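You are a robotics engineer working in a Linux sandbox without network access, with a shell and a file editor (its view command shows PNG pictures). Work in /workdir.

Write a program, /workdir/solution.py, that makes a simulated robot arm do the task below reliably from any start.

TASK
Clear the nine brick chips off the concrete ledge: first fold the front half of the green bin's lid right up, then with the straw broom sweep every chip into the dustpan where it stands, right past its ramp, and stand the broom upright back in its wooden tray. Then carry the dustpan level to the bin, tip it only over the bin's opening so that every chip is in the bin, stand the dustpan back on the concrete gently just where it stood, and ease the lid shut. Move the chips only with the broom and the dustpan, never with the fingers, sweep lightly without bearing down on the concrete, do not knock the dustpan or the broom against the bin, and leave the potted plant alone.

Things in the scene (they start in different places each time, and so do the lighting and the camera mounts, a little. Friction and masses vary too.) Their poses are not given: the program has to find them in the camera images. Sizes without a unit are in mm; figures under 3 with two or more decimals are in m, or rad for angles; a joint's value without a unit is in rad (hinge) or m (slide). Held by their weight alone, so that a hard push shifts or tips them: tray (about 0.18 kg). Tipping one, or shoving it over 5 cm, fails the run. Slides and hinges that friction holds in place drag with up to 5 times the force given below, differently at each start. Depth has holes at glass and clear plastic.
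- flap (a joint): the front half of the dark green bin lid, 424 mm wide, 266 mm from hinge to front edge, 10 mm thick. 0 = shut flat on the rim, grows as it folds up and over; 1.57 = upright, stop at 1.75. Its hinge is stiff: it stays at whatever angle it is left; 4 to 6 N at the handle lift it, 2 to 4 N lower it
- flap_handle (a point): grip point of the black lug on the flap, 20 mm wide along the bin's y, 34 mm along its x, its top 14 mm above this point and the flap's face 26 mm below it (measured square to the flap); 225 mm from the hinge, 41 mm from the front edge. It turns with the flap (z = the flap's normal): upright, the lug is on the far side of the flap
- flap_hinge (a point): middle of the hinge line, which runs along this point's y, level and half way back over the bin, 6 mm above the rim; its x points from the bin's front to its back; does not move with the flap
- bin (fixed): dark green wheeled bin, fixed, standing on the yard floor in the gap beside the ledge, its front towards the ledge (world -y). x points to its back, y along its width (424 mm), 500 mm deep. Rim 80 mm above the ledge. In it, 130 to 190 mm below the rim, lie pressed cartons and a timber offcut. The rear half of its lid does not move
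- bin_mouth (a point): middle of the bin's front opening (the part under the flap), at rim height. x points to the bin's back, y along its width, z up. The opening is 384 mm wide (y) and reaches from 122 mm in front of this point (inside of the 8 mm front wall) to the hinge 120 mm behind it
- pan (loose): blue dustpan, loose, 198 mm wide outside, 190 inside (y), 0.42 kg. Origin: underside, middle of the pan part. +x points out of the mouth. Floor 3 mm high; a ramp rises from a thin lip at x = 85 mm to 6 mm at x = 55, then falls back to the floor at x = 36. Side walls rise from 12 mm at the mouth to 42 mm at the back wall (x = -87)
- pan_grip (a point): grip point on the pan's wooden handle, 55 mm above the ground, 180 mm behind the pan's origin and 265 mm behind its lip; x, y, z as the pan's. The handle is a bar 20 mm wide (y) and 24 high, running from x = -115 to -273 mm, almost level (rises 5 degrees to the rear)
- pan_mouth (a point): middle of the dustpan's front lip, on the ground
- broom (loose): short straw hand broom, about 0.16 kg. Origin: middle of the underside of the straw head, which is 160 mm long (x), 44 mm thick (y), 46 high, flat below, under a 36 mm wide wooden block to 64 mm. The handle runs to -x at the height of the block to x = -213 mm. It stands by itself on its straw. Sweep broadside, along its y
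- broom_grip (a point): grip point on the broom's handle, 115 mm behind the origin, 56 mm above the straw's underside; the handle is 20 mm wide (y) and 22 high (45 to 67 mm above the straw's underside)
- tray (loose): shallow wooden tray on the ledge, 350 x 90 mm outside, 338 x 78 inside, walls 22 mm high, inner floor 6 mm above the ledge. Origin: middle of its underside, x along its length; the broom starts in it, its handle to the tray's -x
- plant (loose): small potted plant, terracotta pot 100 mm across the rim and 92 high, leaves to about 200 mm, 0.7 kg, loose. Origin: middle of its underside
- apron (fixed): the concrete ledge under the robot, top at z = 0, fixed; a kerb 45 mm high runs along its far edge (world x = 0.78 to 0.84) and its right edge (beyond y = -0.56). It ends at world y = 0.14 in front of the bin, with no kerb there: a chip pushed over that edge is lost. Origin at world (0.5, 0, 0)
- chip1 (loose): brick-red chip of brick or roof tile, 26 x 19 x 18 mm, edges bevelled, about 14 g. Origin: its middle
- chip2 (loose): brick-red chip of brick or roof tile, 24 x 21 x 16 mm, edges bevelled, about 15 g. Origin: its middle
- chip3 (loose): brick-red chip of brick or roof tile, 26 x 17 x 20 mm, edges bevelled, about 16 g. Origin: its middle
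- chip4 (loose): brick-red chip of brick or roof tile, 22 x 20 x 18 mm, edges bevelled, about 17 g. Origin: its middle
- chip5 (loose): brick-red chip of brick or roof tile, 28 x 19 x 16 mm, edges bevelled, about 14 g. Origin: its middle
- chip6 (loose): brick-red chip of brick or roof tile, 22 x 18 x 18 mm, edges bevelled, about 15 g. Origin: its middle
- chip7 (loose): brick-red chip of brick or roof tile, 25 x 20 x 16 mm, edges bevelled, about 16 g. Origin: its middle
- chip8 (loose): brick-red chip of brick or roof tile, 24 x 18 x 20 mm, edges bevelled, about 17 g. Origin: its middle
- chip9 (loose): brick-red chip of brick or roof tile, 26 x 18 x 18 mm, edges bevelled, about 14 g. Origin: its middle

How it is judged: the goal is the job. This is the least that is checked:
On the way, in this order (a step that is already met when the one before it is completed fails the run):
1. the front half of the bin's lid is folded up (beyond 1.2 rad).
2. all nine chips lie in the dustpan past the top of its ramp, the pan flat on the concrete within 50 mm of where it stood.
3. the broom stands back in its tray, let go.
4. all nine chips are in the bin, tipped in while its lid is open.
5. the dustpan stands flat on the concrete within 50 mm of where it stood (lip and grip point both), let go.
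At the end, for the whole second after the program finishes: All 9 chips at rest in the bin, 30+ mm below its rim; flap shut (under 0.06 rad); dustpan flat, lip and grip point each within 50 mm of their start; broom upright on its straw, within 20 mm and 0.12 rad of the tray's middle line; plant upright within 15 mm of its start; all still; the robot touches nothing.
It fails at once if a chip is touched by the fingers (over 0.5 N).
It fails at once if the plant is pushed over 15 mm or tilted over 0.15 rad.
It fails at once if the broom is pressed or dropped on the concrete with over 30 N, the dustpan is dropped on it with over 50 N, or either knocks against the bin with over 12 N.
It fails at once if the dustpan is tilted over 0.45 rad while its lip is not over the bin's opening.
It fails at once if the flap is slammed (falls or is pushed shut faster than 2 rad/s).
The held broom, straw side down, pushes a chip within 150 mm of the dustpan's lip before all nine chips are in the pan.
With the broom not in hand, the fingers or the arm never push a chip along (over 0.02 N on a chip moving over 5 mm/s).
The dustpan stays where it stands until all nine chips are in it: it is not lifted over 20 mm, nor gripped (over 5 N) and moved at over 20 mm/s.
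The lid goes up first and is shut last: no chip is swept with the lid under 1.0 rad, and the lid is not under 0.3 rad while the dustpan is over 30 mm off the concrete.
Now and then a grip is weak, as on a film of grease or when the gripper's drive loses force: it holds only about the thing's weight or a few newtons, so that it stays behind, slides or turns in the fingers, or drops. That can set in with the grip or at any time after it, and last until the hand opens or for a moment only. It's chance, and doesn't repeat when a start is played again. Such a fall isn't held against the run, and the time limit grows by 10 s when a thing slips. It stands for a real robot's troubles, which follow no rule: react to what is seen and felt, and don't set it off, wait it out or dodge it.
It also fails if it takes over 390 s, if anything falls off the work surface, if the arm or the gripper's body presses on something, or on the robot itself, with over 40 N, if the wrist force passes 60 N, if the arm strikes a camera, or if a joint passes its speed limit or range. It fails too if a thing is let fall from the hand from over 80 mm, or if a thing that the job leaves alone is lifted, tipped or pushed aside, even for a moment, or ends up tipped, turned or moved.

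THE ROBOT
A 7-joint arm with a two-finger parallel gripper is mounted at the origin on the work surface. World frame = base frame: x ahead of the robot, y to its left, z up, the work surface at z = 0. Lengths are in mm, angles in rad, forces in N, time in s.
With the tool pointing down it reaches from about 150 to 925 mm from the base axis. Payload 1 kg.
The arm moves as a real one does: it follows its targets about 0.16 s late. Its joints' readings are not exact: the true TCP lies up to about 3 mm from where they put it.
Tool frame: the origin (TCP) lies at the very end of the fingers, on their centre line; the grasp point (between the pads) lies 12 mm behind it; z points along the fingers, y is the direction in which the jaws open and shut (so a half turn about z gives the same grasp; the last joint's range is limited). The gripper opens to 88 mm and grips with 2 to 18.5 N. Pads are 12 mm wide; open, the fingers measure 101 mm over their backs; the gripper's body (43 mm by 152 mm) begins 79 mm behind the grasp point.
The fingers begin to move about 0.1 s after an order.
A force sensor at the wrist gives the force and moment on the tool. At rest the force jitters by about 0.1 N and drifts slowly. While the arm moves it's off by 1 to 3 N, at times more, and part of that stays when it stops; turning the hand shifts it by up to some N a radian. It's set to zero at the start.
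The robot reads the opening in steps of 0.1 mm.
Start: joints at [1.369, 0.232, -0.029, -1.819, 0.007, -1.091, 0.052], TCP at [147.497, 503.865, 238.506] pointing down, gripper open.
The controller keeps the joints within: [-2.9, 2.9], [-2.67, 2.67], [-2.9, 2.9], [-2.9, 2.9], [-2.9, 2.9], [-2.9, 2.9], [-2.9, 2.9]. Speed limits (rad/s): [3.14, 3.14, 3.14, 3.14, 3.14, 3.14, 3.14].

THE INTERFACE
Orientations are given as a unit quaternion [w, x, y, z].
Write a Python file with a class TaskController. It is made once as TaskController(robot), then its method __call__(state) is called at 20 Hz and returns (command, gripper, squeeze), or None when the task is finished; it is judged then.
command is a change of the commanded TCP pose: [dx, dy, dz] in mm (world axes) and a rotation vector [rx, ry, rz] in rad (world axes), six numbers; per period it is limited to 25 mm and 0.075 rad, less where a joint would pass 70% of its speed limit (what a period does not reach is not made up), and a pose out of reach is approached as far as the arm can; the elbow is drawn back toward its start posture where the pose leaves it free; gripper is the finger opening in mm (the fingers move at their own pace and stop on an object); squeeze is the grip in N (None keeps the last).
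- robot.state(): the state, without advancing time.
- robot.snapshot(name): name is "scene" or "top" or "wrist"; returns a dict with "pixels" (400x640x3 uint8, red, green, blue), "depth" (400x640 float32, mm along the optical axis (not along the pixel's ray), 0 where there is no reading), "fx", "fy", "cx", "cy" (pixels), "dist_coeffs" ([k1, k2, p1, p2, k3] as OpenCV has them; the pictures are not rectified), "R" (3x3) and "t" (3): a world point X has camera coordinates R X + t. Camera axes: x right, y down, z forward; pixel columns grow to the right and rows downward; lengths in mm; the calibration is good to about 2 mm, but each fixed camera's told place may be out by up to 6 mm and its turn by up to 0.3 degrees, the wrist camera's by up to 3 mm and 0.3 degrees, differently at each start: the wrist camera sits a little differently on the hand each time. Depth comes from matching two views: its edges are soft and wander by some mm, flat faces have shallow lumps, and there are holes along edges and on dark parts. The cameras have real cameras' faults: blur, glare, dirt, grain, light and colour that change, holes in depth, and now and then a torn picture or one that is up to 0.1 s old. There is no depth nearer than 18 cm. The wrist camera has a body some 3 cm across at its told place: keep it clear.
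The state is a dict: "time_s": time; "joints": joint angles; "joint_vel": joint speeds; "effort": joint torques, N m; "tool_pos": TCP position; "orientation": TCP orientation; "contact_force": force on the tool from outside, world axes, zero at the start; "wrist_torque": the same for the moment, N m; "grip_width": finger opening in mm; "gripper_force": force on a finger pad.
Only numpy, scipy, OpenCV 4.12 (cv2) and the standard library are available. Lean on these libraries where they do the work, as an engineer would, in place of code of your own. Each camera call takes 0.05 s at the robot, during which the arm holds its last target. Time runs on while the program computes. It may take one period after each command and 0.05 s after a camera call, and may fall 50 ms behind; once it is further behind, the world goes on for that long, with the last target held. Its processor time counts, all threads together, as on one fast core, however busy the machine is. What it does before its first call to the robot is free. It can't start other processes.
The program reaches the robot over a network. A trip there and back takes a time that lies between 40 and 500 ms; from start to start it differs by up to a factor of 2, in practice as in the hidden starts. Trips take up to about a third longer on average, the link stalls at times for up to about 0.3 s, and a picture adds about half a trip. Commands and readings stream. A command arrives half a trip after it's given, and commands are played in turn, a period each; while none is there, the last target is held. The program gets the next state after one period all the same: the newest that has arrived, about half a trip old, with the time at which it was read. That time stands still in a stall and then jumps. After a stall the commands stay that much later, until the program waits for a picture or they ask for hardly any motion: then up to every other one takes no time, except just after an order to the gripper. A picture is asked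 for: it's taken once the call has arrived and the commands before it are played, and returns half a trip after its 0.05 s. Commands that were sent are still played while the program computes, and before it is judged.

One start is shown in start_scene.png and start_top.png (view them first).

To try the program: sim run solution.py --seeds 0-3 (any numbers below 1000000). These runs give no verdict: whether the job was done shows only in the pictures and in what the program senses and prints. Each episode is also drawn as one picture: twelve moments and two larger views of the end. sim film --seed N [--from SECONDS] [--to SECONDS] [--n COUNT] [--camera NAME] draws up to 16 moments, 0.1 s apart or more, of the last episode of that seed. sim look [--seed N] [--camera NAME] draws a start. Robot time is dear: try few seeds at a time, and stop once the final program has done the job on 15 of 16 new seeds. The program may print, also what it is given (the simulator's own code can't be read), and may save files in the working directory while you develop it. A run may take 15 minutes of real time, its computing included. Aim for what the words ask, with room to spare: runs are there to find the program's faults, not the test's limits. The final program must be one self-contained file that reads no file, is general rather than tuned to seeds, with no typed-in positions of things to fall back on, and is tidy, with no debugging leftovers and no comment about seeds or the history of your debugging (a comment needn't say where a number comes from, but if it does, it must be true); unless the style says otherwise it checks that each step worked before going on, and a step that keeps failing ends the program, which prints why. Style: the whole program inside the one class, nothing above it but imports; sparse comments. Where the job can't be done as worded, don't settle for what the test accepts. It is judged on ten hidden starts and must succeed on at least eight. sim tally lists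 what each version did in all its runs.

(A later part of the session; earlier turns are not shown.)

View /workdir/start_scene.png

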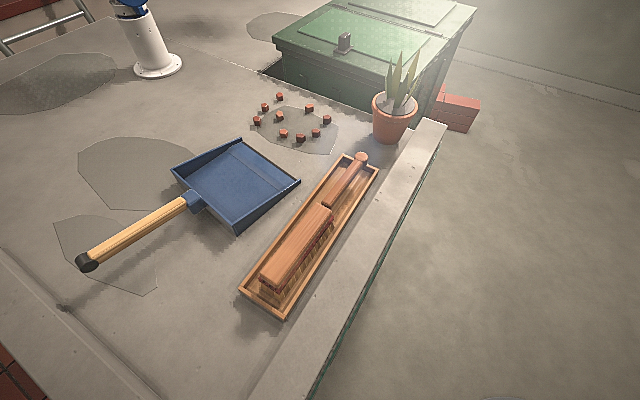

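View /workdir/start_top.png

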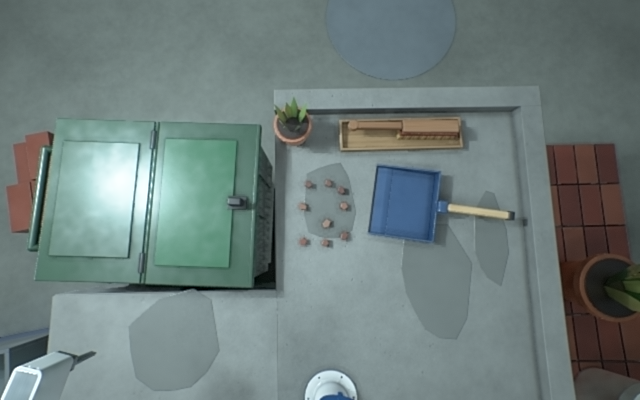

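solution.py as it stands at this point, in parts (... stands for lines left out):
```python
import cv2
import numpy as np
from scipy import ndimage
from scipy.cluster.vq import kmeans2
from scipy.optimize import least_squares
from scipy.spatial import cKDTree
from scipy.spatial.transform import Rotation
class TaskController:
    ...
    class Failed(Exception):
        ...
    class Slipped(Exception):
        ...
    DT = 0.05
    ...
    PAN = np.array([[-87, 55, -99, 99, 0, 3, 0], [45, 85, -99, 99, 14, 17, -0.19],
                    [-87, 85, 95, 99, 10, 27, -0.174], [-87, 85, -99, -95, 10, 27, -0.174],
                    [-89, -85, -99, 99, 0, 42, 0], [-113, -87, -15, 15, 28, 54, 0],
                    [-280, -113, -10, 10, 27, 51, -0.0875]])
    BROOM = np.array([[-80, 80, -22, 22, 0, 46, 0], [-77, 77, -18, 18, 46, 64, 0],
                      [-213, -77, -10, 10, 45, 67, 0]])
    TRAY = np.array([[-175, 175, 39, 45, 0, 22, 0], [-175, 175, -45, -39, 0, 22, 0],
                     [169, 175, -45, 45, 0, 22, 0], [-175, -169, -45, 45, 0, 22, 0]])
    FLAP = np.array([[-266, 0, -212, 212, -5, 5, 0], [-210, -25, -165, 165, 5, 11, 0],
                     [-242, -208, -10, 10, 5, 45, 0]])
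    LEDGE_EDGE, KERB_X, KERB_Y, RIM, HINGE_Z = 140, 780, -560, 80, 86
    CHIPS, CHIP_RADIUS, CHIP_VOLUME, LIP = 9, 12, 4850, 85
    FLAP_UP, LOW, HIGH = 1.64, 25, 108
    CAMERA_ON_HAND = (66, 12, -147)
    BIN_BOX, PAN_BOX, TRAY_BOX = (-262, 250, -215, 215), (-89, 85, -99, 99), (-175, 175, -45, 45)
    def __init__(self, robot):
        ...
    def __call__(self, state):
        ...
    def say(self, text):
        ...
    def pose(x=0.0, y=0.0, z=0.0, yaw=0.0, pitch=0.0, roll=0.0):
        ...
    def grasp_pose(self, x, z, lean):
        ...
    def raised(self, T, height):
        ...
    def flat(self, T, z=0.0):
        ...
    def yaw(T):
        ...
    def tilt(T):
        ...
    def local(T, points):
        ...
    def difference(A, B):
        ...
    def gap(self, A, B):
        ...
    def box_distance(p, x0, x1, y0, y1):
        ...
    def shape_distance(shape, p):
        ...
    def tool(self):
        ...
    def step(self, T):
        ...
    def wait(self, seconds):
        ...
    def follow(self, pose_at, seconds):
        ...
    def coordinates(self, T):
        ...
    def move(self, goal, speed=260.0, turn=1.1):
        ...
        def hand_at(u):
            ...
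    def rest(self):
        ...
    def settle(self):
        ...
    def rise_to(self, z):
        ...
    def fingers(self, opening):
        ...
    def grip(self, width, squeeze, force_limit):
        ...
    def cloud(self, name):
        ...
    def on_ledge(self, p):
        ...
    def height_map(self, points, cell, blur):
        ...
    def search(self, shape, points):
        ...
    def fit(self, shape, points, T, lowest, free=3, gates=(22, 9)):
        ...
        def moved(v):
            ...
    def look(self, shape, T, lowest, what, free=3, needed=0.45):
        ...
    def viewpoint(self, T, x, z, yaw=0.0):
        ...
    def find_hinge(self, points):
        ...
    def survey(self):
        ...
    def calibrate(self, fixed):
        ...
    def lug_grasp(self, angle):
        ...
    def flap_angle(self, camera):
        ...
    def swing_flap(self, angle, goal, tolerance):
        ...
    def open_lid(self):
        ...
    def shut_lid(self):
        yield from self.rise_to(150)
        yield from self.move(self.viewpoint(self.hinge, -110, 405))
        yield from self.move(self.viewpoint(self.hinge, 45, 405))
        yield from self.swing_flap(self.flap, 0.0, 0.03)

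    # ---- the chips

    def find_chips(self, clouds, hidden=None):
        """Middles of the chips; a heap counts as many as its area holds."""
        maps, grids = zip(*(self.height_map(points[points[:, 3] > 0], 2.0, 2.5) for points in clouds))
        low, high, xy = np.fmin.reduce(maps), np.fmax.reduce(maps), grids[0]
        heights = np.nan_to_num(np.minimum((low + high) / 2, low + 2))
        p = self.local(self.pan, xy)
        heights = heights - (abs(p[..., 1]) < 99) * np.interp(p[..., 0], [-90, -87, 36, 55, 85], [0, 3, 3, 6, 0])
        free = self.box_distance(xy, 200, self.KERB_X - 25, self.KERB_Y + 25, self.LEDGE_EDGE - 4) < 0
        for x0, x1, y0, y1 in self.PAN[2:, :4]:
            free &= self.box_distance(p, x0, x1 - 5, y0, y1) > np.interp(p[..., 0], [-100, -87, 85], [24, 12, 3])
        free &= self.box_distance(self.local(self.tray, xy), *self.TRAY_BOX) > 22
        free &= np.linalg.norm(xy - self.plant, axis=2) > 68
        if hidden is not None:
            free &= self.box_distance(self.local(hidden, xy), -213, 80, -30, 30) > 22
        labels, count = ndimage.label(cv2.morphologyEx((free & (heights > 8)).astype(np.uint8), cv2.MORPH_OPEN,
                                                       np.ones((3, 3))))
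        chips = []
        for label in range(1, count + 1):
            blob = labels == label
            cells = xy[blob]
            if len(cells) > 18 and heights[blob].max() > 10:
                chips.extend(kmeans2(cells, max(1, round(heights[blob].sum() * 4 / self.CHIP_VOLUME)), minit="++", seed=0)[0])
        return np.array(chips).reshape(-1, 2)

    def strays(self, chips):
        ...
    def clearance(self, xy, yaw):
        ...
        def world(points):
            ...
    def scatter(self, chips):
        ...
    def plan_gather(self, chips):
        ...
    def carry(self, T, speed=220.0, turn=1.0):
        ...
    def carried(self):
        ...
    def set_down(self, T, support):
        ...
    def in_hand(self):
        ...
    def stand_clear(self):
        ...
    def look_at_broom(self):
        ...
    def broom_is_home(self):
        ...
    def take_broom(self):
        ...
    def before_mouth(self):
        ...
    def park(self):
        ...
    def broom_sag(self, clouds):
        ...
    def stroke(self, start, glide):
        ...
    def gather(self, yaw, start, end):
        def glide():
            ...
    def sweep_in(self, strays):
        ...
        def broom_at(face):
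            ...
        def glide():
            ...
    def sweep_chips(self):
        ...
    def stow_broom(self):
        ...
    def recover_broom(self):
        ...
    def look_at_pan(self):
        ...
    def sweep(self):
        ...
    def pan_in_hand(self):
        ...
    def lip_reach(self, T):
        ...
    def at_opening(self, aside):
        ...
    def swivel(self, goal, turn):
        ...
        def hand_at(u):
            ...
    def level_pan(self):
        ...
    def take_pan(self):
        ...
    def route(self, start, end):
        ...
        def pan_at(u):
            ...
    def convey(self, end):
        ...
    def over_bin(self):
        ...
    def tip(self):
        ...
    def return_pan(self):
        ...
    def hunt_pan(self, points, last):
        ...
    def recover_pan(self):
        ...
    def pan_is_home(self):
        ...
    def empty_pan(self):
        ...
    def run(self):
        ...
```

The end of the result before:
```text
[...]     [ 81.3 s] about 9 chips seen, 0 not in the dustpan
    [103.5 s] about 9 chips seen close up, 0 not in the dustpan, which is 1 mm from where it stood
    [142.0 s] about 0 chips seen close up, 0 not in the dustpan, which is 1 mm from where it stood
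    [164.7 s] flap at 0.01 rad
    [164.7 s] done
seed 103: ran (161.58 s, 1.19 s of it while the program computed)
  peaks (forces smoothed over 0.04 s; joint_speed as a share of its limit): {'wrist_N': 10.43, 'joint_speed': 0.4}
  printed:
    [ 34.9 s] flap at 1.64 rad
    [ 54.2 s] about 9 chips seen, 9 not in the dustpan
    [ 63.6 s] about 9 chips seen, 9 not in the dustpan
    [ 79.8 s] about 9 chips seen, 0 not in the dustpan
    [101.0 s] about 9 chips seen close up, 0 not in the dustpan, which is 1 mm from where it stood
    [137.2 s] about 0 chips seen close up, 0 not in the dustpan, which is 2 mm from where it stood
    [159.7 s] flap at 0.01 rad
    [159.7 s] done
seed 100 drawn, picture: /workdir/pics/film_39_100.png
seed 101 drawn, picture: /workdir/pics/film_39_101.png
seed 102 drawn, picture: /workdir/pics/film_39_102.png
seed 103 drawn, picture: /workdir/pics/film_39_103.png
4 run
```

```bash
cd /workdir; python3 - <<'E'
s=open('solution.py').read()
s=s.replace('''                chips.extend(kmeans2(cells, max(1, round(heights[blob].sum() * 4 / self.CHIP_VOLUME)), minit="++", seed=0)[0])
''','''                number = max(1, round(heights[blob].sum() * 4 / self.CHIP_VOLUME))
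                chips.extend(kmeans2(cells, number, minit="++", seed=0)[0])
''').replace("as many as its area holds","as many as its volume holds").replace("def find_chips(self, clouds, hidden=None):","def find_chips(self, clouds, broom):").replace('''        if hidden is not None:
            free &= self.box_distance(self.local(hidden, xy), -213, 80, -30, 30) > 22
''','''        free &= self.box_distance(self.local(broom, xy), -213, 80, -30, 30) > 22
''')
open('solution.py','w').write(s)
E
md5sum solution.py; sim run solution.py --seeds 200-203 | tee f1.txt;  sim run solution.py --seeds 204-207 | tee f2.txt; sim tally | tail -3
```

```text
e4a2d5e901b4d7c398598006ec9770bd  solution.py
seed 200: ran (177.91 s, 1.42 s of it while the program computed)
  peaks (forces smoothed over 0.04 s; joint_speed as a share of its limit): {'wrist_N': 13.42, 'joint_speed': 0.41}
  printed:
    [ 36.2 s] flap at 1.63 rad
    [ 56.5 s] about 9 chips seen, 9 not in the dustpan
    [ 66.6 s] about 8 chips seen, 8 not in the dustpan
    [ 74.4 s] about 7 chips seen, 7 not in the dustpan
    [ 90.6 s] about 9 chips seen, 0 not in the dustpan
    [113.9 s] about 8 chips seen close up, 0 not in the dustpan, which is 1 mm from where it stood
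    [153.5 s] about 0 chips seen close up, 0 not in the dustpan, which is 1 mm from where it stood
    [175.8 s] flap at 0.00 rad
    [175.8 s] done
seed 201: ran (171.42 s, 1.36 s of it while the program computed)
  peaks (forces smoothed over 0.04 s; joint_speed as a share of its limit): {'wrist_N': 13.84, 'joint_speed': 0.4}
  printed:
    [ 34.8 s] flap at 1.63 rad
    [ 54.0 s] about 9 chips seen, 9 not in the dustpan
    [ 63.5 s] about 9 chips seen, 9 not in the dustpan
    [ 72.1 s] about 7 chips seen, 7 not in the dustpan
    [ 88.7 s] about 8 chips seen, 0 not in the dustpan
    [110.0 s] about 9 chips seen close up, 0 not in the dustpan, which is 1 mm from where it stood
    [148.2 s] about 0 chips seen close up, 0 not in the dustpan, which is 1 mm from where it stood
    [169.6 s] flap at 0.00 rad
    [169.6 s] done
seed 202: ran (183.07 s, 1.37 s of it while the program computed)
  peaks (forces smoothed over 0.04 s; joint_speed as a share of its limit): {'wrist_N': 11.27, 'joint_speed': 0.39}
  printed:
    [ 37.0 s] flap at 1.63 rad
    [ 57.7 s] about 9 chips seen, 9 not in the dustpan
    [ 65.6 s] about 9 chips seen, 9 not in the dustpan
    [ 75.4 s] about 7 chips seen, 7 not in the dustpan
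    [ 92.0 s] about 8 chips seen, 0 not in the dustpan
    [117.1 s] about 9 chips seen close up, 0 not in the dustpan, which is 0 mm from where it stood
    [157.9 s] about 0 chips seen close up, 0 not in the dustpan, which is 1 mm from where it stood
    [180.9 s] flap at 0.00 rad
    [180.9 s] done
seed 203: ran (176.6 s, 1.26 s of it while the program computed)
  peaks (forces smoothed over 0.04 s; joint_speed as a share of its limit): {'wrist_N': 26.55, 'joint_speed': 0.39}
  printed:
    [ 35.4 s] flap at 1.62 rad
    [ 55.4 s] about 9 chips seen, 9 not in the dustpan
    [ 65.3 s] about 8 chips seen, 8 not in the dustpan
    [ 81.2 s] about 8 chips seen, 0 not in the dustpan
    [105.5 s] about 9 chips seen close up, 0 not in the dustpan, which is 1 mm from where it stood
    [142.3 s] about 0 chips seen close up, 0 not in the dustpan, which is 1 mm from where it stood
    [164.1 s] flap at 0.03 rad
    [174.6 s] flap at 0.01 rad
    [174.6 s] done
seed 200 drawn, picture: /workdir/pics/film_43_200.png
seed 201 drawn, picture: /workdir/pics/film_43_201.png
seed 202 drawn, picture: /workdir/pics/film_43_202.png
seed 203 drawn, picture: /workdir/pics/film_43_203.png
4 run
seed 204: ran (183.66 s, 1.33 s of it while the program computed)
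  peaks (forces smoothed over 0.04 s; joint_speed as a share of its limit): {'wrist_N': 12.82, 'joint_speed': 0.39}
  printed:
    [ 37.4 s] flap at 1.63 rad
    [ 58.4 s] about 9 chips seen, 9 not in the dustpan
    [ 68.3 s] about 9 chips seen, 9 not in the dustpan
    [ 76.7 s] about 8 chips seen, 8 not in the dustpan
    [ 93.8 s] about 9 chips seen, 0 not in the dustpan
    [117.9 s] about 9 chips seen close up, 0 not in the dustpan, which is 1 mm from where it stood
    [158.3 s] about 0 chips seen close up, 0 not in the dustpan, which is 1 mm from where it stood
    [181.5 s] flap at 0.00 rad
    [181.5 s] done
seed 205: ran (165.05 s, 1.07 s of it while the program computed)
  peaks (forces smoothed over 0.04 s; joint_speed as a share of its limit): {'wrist_N': 13.22, 'joint_speed': 0.4}
  printed:
    [ 34.7 s] flap at 1.63 rad
    [ 54.8 s] about 9 chips seen, 9 not in the dustpan
    [ 65.3 s] about 8 chips seen, 8 not in the dustpan
    [ 80.5 s] about 8 chips seen, 0 not in the dustpan
    [104.3 s] about 9 chips seen close up, 0 not in the dustpan, which is 0 mm from where it stood
    [141.2 s] about 0 chips seen close up, 0 not in the dustpan, which is 1 mm from where it stood
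    [163.1 s] flap at 0.00 rad
    [163.1 s] done
seed 206: ran (176.32 s, 1.49 s of it while the program computed)
  peaks (forces smoothed over 0.04 s; joint_speed as a share of its limit): {'wrist_N': 13.46, 'joint_speed': 0.4}
  printed:
    [ 36.0 s] flap at 1.63 rad
    [ 55.9 s] about 9 chips seen, 9 not in the dustpan
    [ 63.6 s] about 8 chips seen, 8 not in the dustpan
    [ 72.9 s] about 7 chips seen, 7 not in the dustpan
    [ 89.4 s] about 8 chips seen, 0 not in the dustpan
    [113.3 s] about 9 chips seen close up, 0 not in the dustpan, which is 1 mm from where it stood
    [152.1 s] about 0 chips seen close up, 0 not in the dustpan, which is 1 mm from where it stood
    [174.3 s] flap at 0.00 rad
    [174.3 s] done
seed 207: ran (169.97 s, 1.4 s of it while the program computed)
  peaks (forces smoothed over 0.04 s; joint_speed as a share of its limit): {'wrist_N': 12.11, 'joint_speed': 0.4}
  printed:
    [ 34.3 s] flap at 1.64 rad
    [ 53.8 s] about 9 chips seen, 9 not in the dustpan
    [ 62.5 s] about 8 chips seen, 8 not in the dustpan
    [ 71.9 s] about 8 chips seen, 8 not in the dustpan
    [ 87.7 s] about 7 chips seen, 0 not in the dustpan
    [108.8 s] about 9 chips seen close up, 0 not in the dustpan, which is 1 mm from where it stood
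    [146.8 s] about 0 chips seen close up, 0 not in the dustpan, which is 1 mm from where it stood
    [168.1 s] flap at -0.01 rad
    [168.1 s] done
seed 204 drawn, picture: /workdir/pics/film_47_204.png
seed 205 drawn, picture: /workdir/pics/film_47_205.png
seed 206 drawn, picture: /workdir/pics/film_47_206.png
seed 207 drawn, picture: /workdir/pics/film_47_207.png
4 run
version 9, dev.py: 4 runs, on seeds 26-29; peak wrist force 18 N, highest fall 168 mm, largest shift of a thing to be left alone 4 mm
version 10, solution.py: 4 runs, on seeds 100-103; peak wrist force 15 N, highest fall 165 mm, largest shift of a thing to be left alone 3 mm
version 11, solution.py as it stands: 8 runs, on seeds 200-207; peak wrist force 27 N, highest fall 181 mm, largest shift of a thing to be left alone 5 mm
```

```bash
cd /workdir; sim run solution.py --seeds 208-211 > f3.txt;  sim run solution.py --seeds 212-215 > f4.txt; cat f3.txt f4.txt | grep -v -e printed -e drawn -e 'chips seen,'; sim tally | tail -2; md5sum solution.py; python3 -c "
import cv2,numpy as np,glob
a=[]
for s in range(200,216):
    im=cv2.imread(glob.glob('pics/film_*_%d.png'%s)[0]);t=np.hstack([im[450:675,900:1200],cv2.resize(im[675:,600:],(300,225),interpolation=cv2.INTER_AREA)]);cv2.putText(t,str(s),(5,215),0,.7,(0,255,255),2);a.append(t)
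a+=[a[0]*0]*2
cv2.imwrite('v.png',np.vstack([np.hstack(a[i:i+3]) for i in range(0,18,3)]))"; sim film --seed 203 --from 22 --to 176 --n 16 --camera top
```

View /workdir/v.png

```text
seed 208: ran (175.25 s, 1.19 s of it while the program computed)
  peaks (forces smoothed over 0.04 s; joint_speed as a share of its limit): {'wrist_N': 10.66, 'joint_speed': 0.42}
    [ 37.4 s] flap at 1.64 rad
    [110.4 s] about 9 chips seen close up, 0 not in the dustpan, which is 0 mm from where it stood
    [150.1 s] about 0 chips seen close up, 0 not in the dustpan, which is 1 mm from where it stood
    [173.1 s] flap at -0.01 rad
    [173.1 s] done
seed 209: ran (180.15 s, 1.24 s of it while the program computed)
  peaks (forces smoothed over 0.04 s; joint_speed as a share of its limit): {'wrist_N': 9.24, 'joint_speed': 0.44}
    [ 35.8 s] flap at 1.63 rad
    [117.0 s] about 9 chips seen close up, 0 not in the dustpan, which is 0 mm from where it stood
    [155.8 s] about 0 chips seen close up, 0 not in the dustpan, which is 1 mm from where it stood
    [178.1 s] flap at 0.01 rad
    [178.1 s] done
seed 210: ran (173.83 s, 1.3 s of it while the program computed)
  peaks (forces smoothed over 0.04 s; joint_speed as a share of its limit): {'wrist_N': 10.38, 'joint_speed': 0.36}
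    [ 37.1 s] flap at 1.63 rad
    [107.9 s] about 9 chips seen close up, 0 not in the dustpan, which is 1 mm from where it stood
    [148.8 s] about 0 chips seen close up, 0 not in the dustpan, which is 1 mm from where it stood
    [171.7 s] flap at 0.00 rad
    [171.7 s] done
seed 211: ran (190.05 s, 1.57 s of it while the program computed)
  peaks (forces smoothed over 0.04 s; joint_speed as a share of its limit): {'wrist_N': 10.91, 'joint_speed': 0.41}
    [ 38.7 s] flap at 1.63 rad
    [122.8 s] about 9 chips seen close up, 0 not in the dustpan, which is 0 mm from where it stood
    [164.2 s] about 0 chips seen close up, 0 not in the dustpan, which is 1 mm from where it stood
    [187.8 s] flap at 0.02 rad
    [187.8 s] done
4 run
seed 212: ran (161.47 s, 1.1 s of it while the program computed)
  peaks (forces smoothed over 0.04 s; joint_speed as a share of its limit): {'wrist_N': 11.95, 'joint_speed': 0.4}
    [ 35.1 s] flap at 1.64 rad
    [101.2 s] about 9 chips seen close up, 0 not in the dustpan, which is 1 mm from where it stood
    [138.1 s] about 0 chips seen close up, 0 not in the dustpan, which is 1 mm from where it stood
    [159.6 s] flap at -0.01 rad
    [159.6 s] done
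seed 213: ran (173.52 s, 0.99 s of it while the program computed)
  peaks (forces smoothed over 0.04 s; joint_speed as a share of its limit): {'wrist_N': 11.9, 'joint_speed': 0.41}
    [ 36.3 s] flap at 1.63 rad
    [109.0 s] about 9 chips seen close up, 0 not in the dustpan, which is 0 mm from where it stood
    [148.5 s] about 0 chips seen close up, 0 not in the dustpan, which is 1 mm from where it stood
    [171.4 s] flap at 0.00 rad
    [171.4 s] done
seed 214: ran (171.37 s, 1.56 s of it while the program computed)
  peaks (forces smoothed over 0.04 s; joint_speed as a share of its limit): {'wrist_N': 11.58, 'joint_speed': 0.38}
    [ 35.4 s] flap at 1.64 rad
    [109.4 s] about 9 chips seen close up, 0 not in the dustpan, which is 1 mm from where it stood
    [147.2 s] about 0 chips seen close up, 0 not in the dustpan, which is 1 mm from where it stood
    [169.4 s] flap at 0.00 rad
    [169.4 s] done
seed 215: ran (180.17 s, 1.15 s of it while the program computed)
  peaks (forces smoothed over 0.04 s; joint_speed as a share of its limit): {'wrist_N': 12.91, 'joint_speed': 0.39}
    [ 38.6 s] flap at 1.64 rad
    [113.2 s] about 9 chips seen close up, 0 not in the dustpan, which is 1 mm from where it stood
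    [154.3 s] about 0 chips seen close up, 0 not in the dustpan, which is 1 mm from where it stood
    [177.9 s] flap at 0.00 rad
    [177.9 s] done
4 run
version 10, solution.py: 4 runs, on seeds 100-103; peak wrist force 15 N, highest fall 165 mm, largest shift of a thing to be left alone 3 mm
version 11, solution.py as it stands: 16 runs, on seeds 200-215; peak wrist force 27 N, highest fall 181 mm, largest shift of a thing to be left alone 5 mm
e4a2d5e901b4d7c398598006ec9770bd  solution.py
picture: /workdir/pics/part_1_203.png
```

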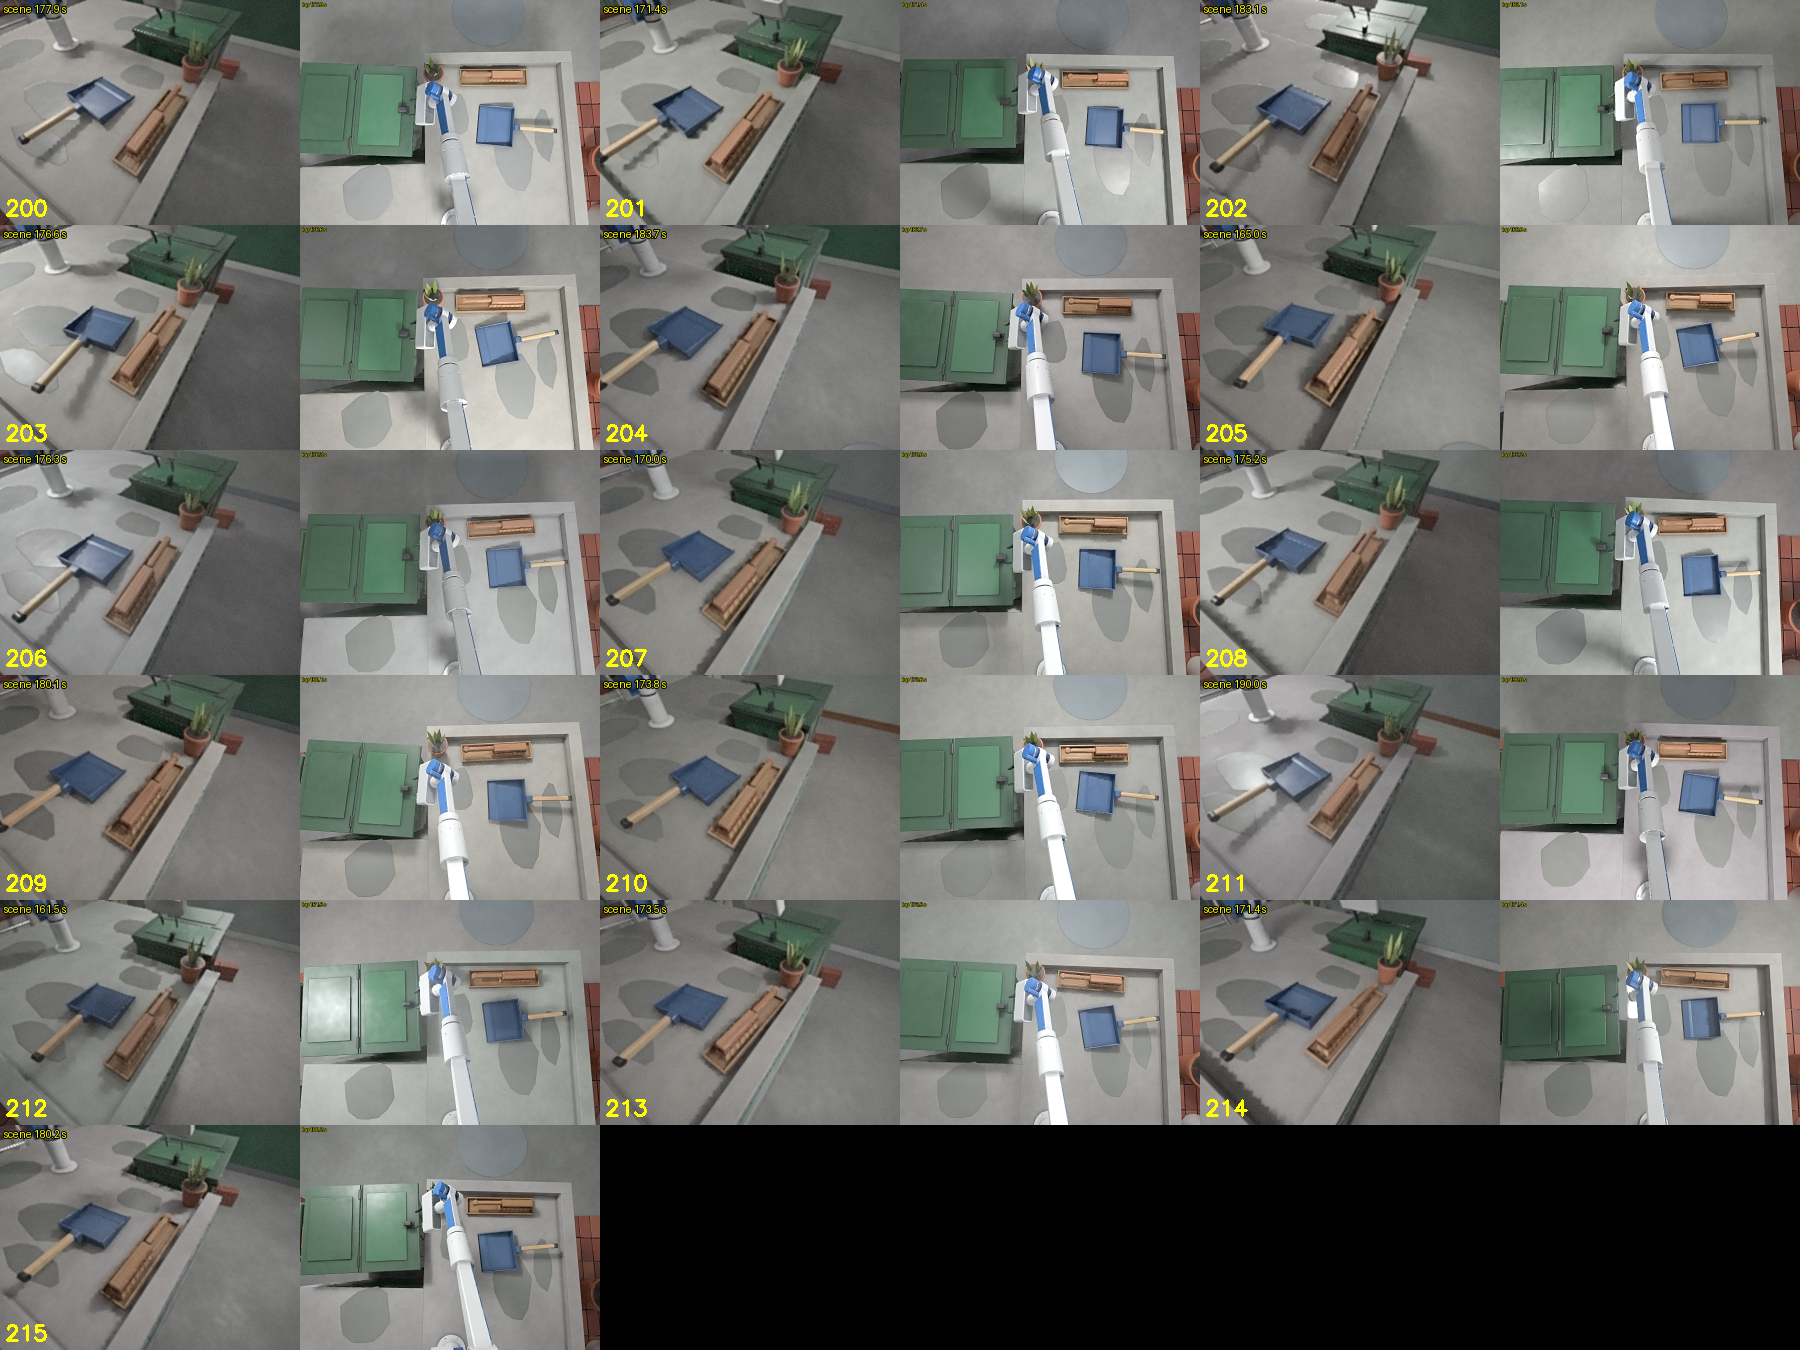

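View /workdir/pics/part_1_203.png

```bash
cd /workdir; rm -rf runs data claim dev.py __pycache__ t?.py a?.py v.png w.png; grep -n -e 'open(' -e 'print(' -e '#' solution.py; head -10 solution.py; md5sum solution.py
```

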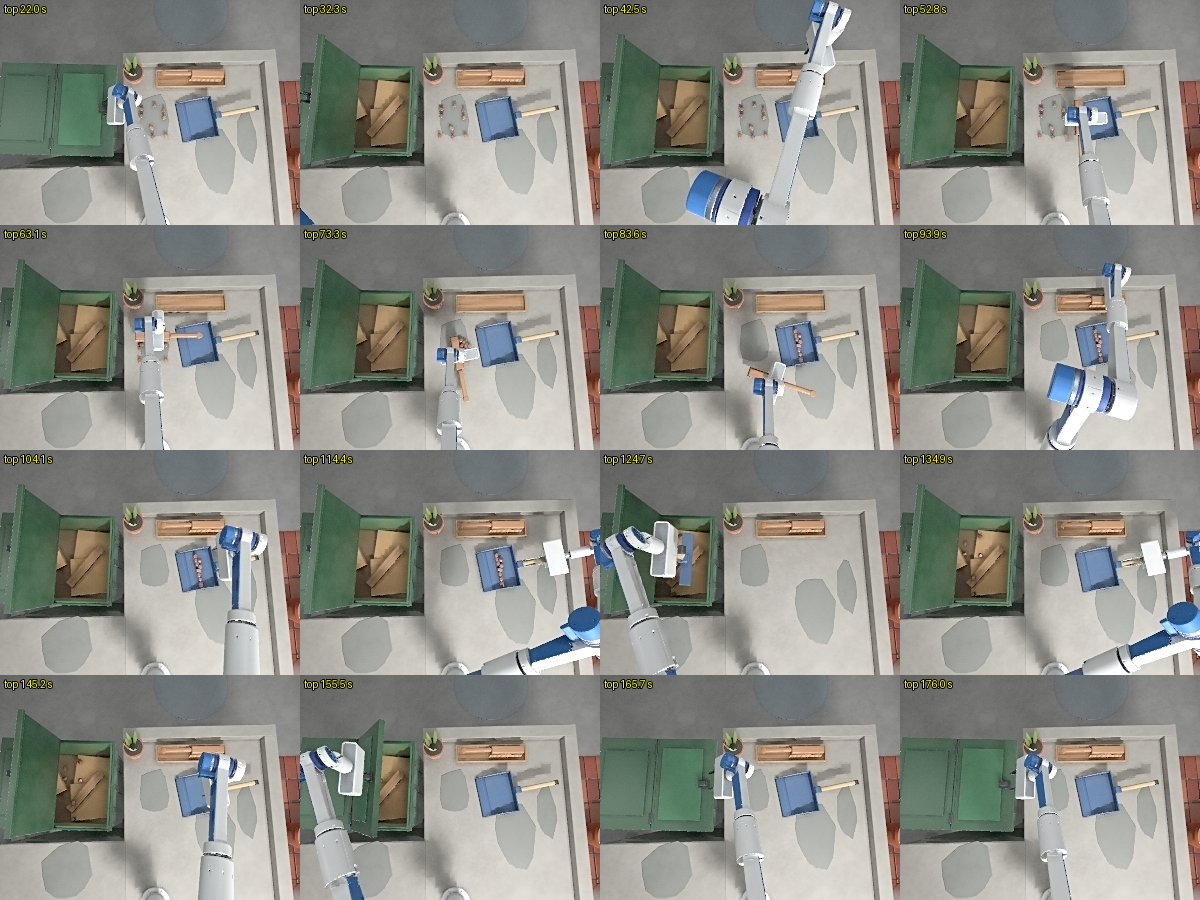

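```text
23:    # Shapes are unions of boxes (x0, x1, y0, y1, z0, z1, slope of z along x) in the thing's frame.
65:        print(f"[{self.state['time_s']:5.1f} s] {text}")
67:    # ---- geometry
119:    # ---- motion
219:    # ---- seeing
370:    # ---- the lid
429:    # ---- the chips
525:    # ---- holding things
560:    # ---- the broom
739:    # ---- the dustpan
957:    # ---- the job
import cv2
import numpy as np
from scipy import ndimage
from scipy.cluster.vq import kmeans2
from scipy.optimize import least_squares
from scipy.spatial import cKDTree
from scipy.spatial.transform import Rotation


class TaskController:
e4a2d5e901b4d7c398598006ec9770bd  solution.py
```

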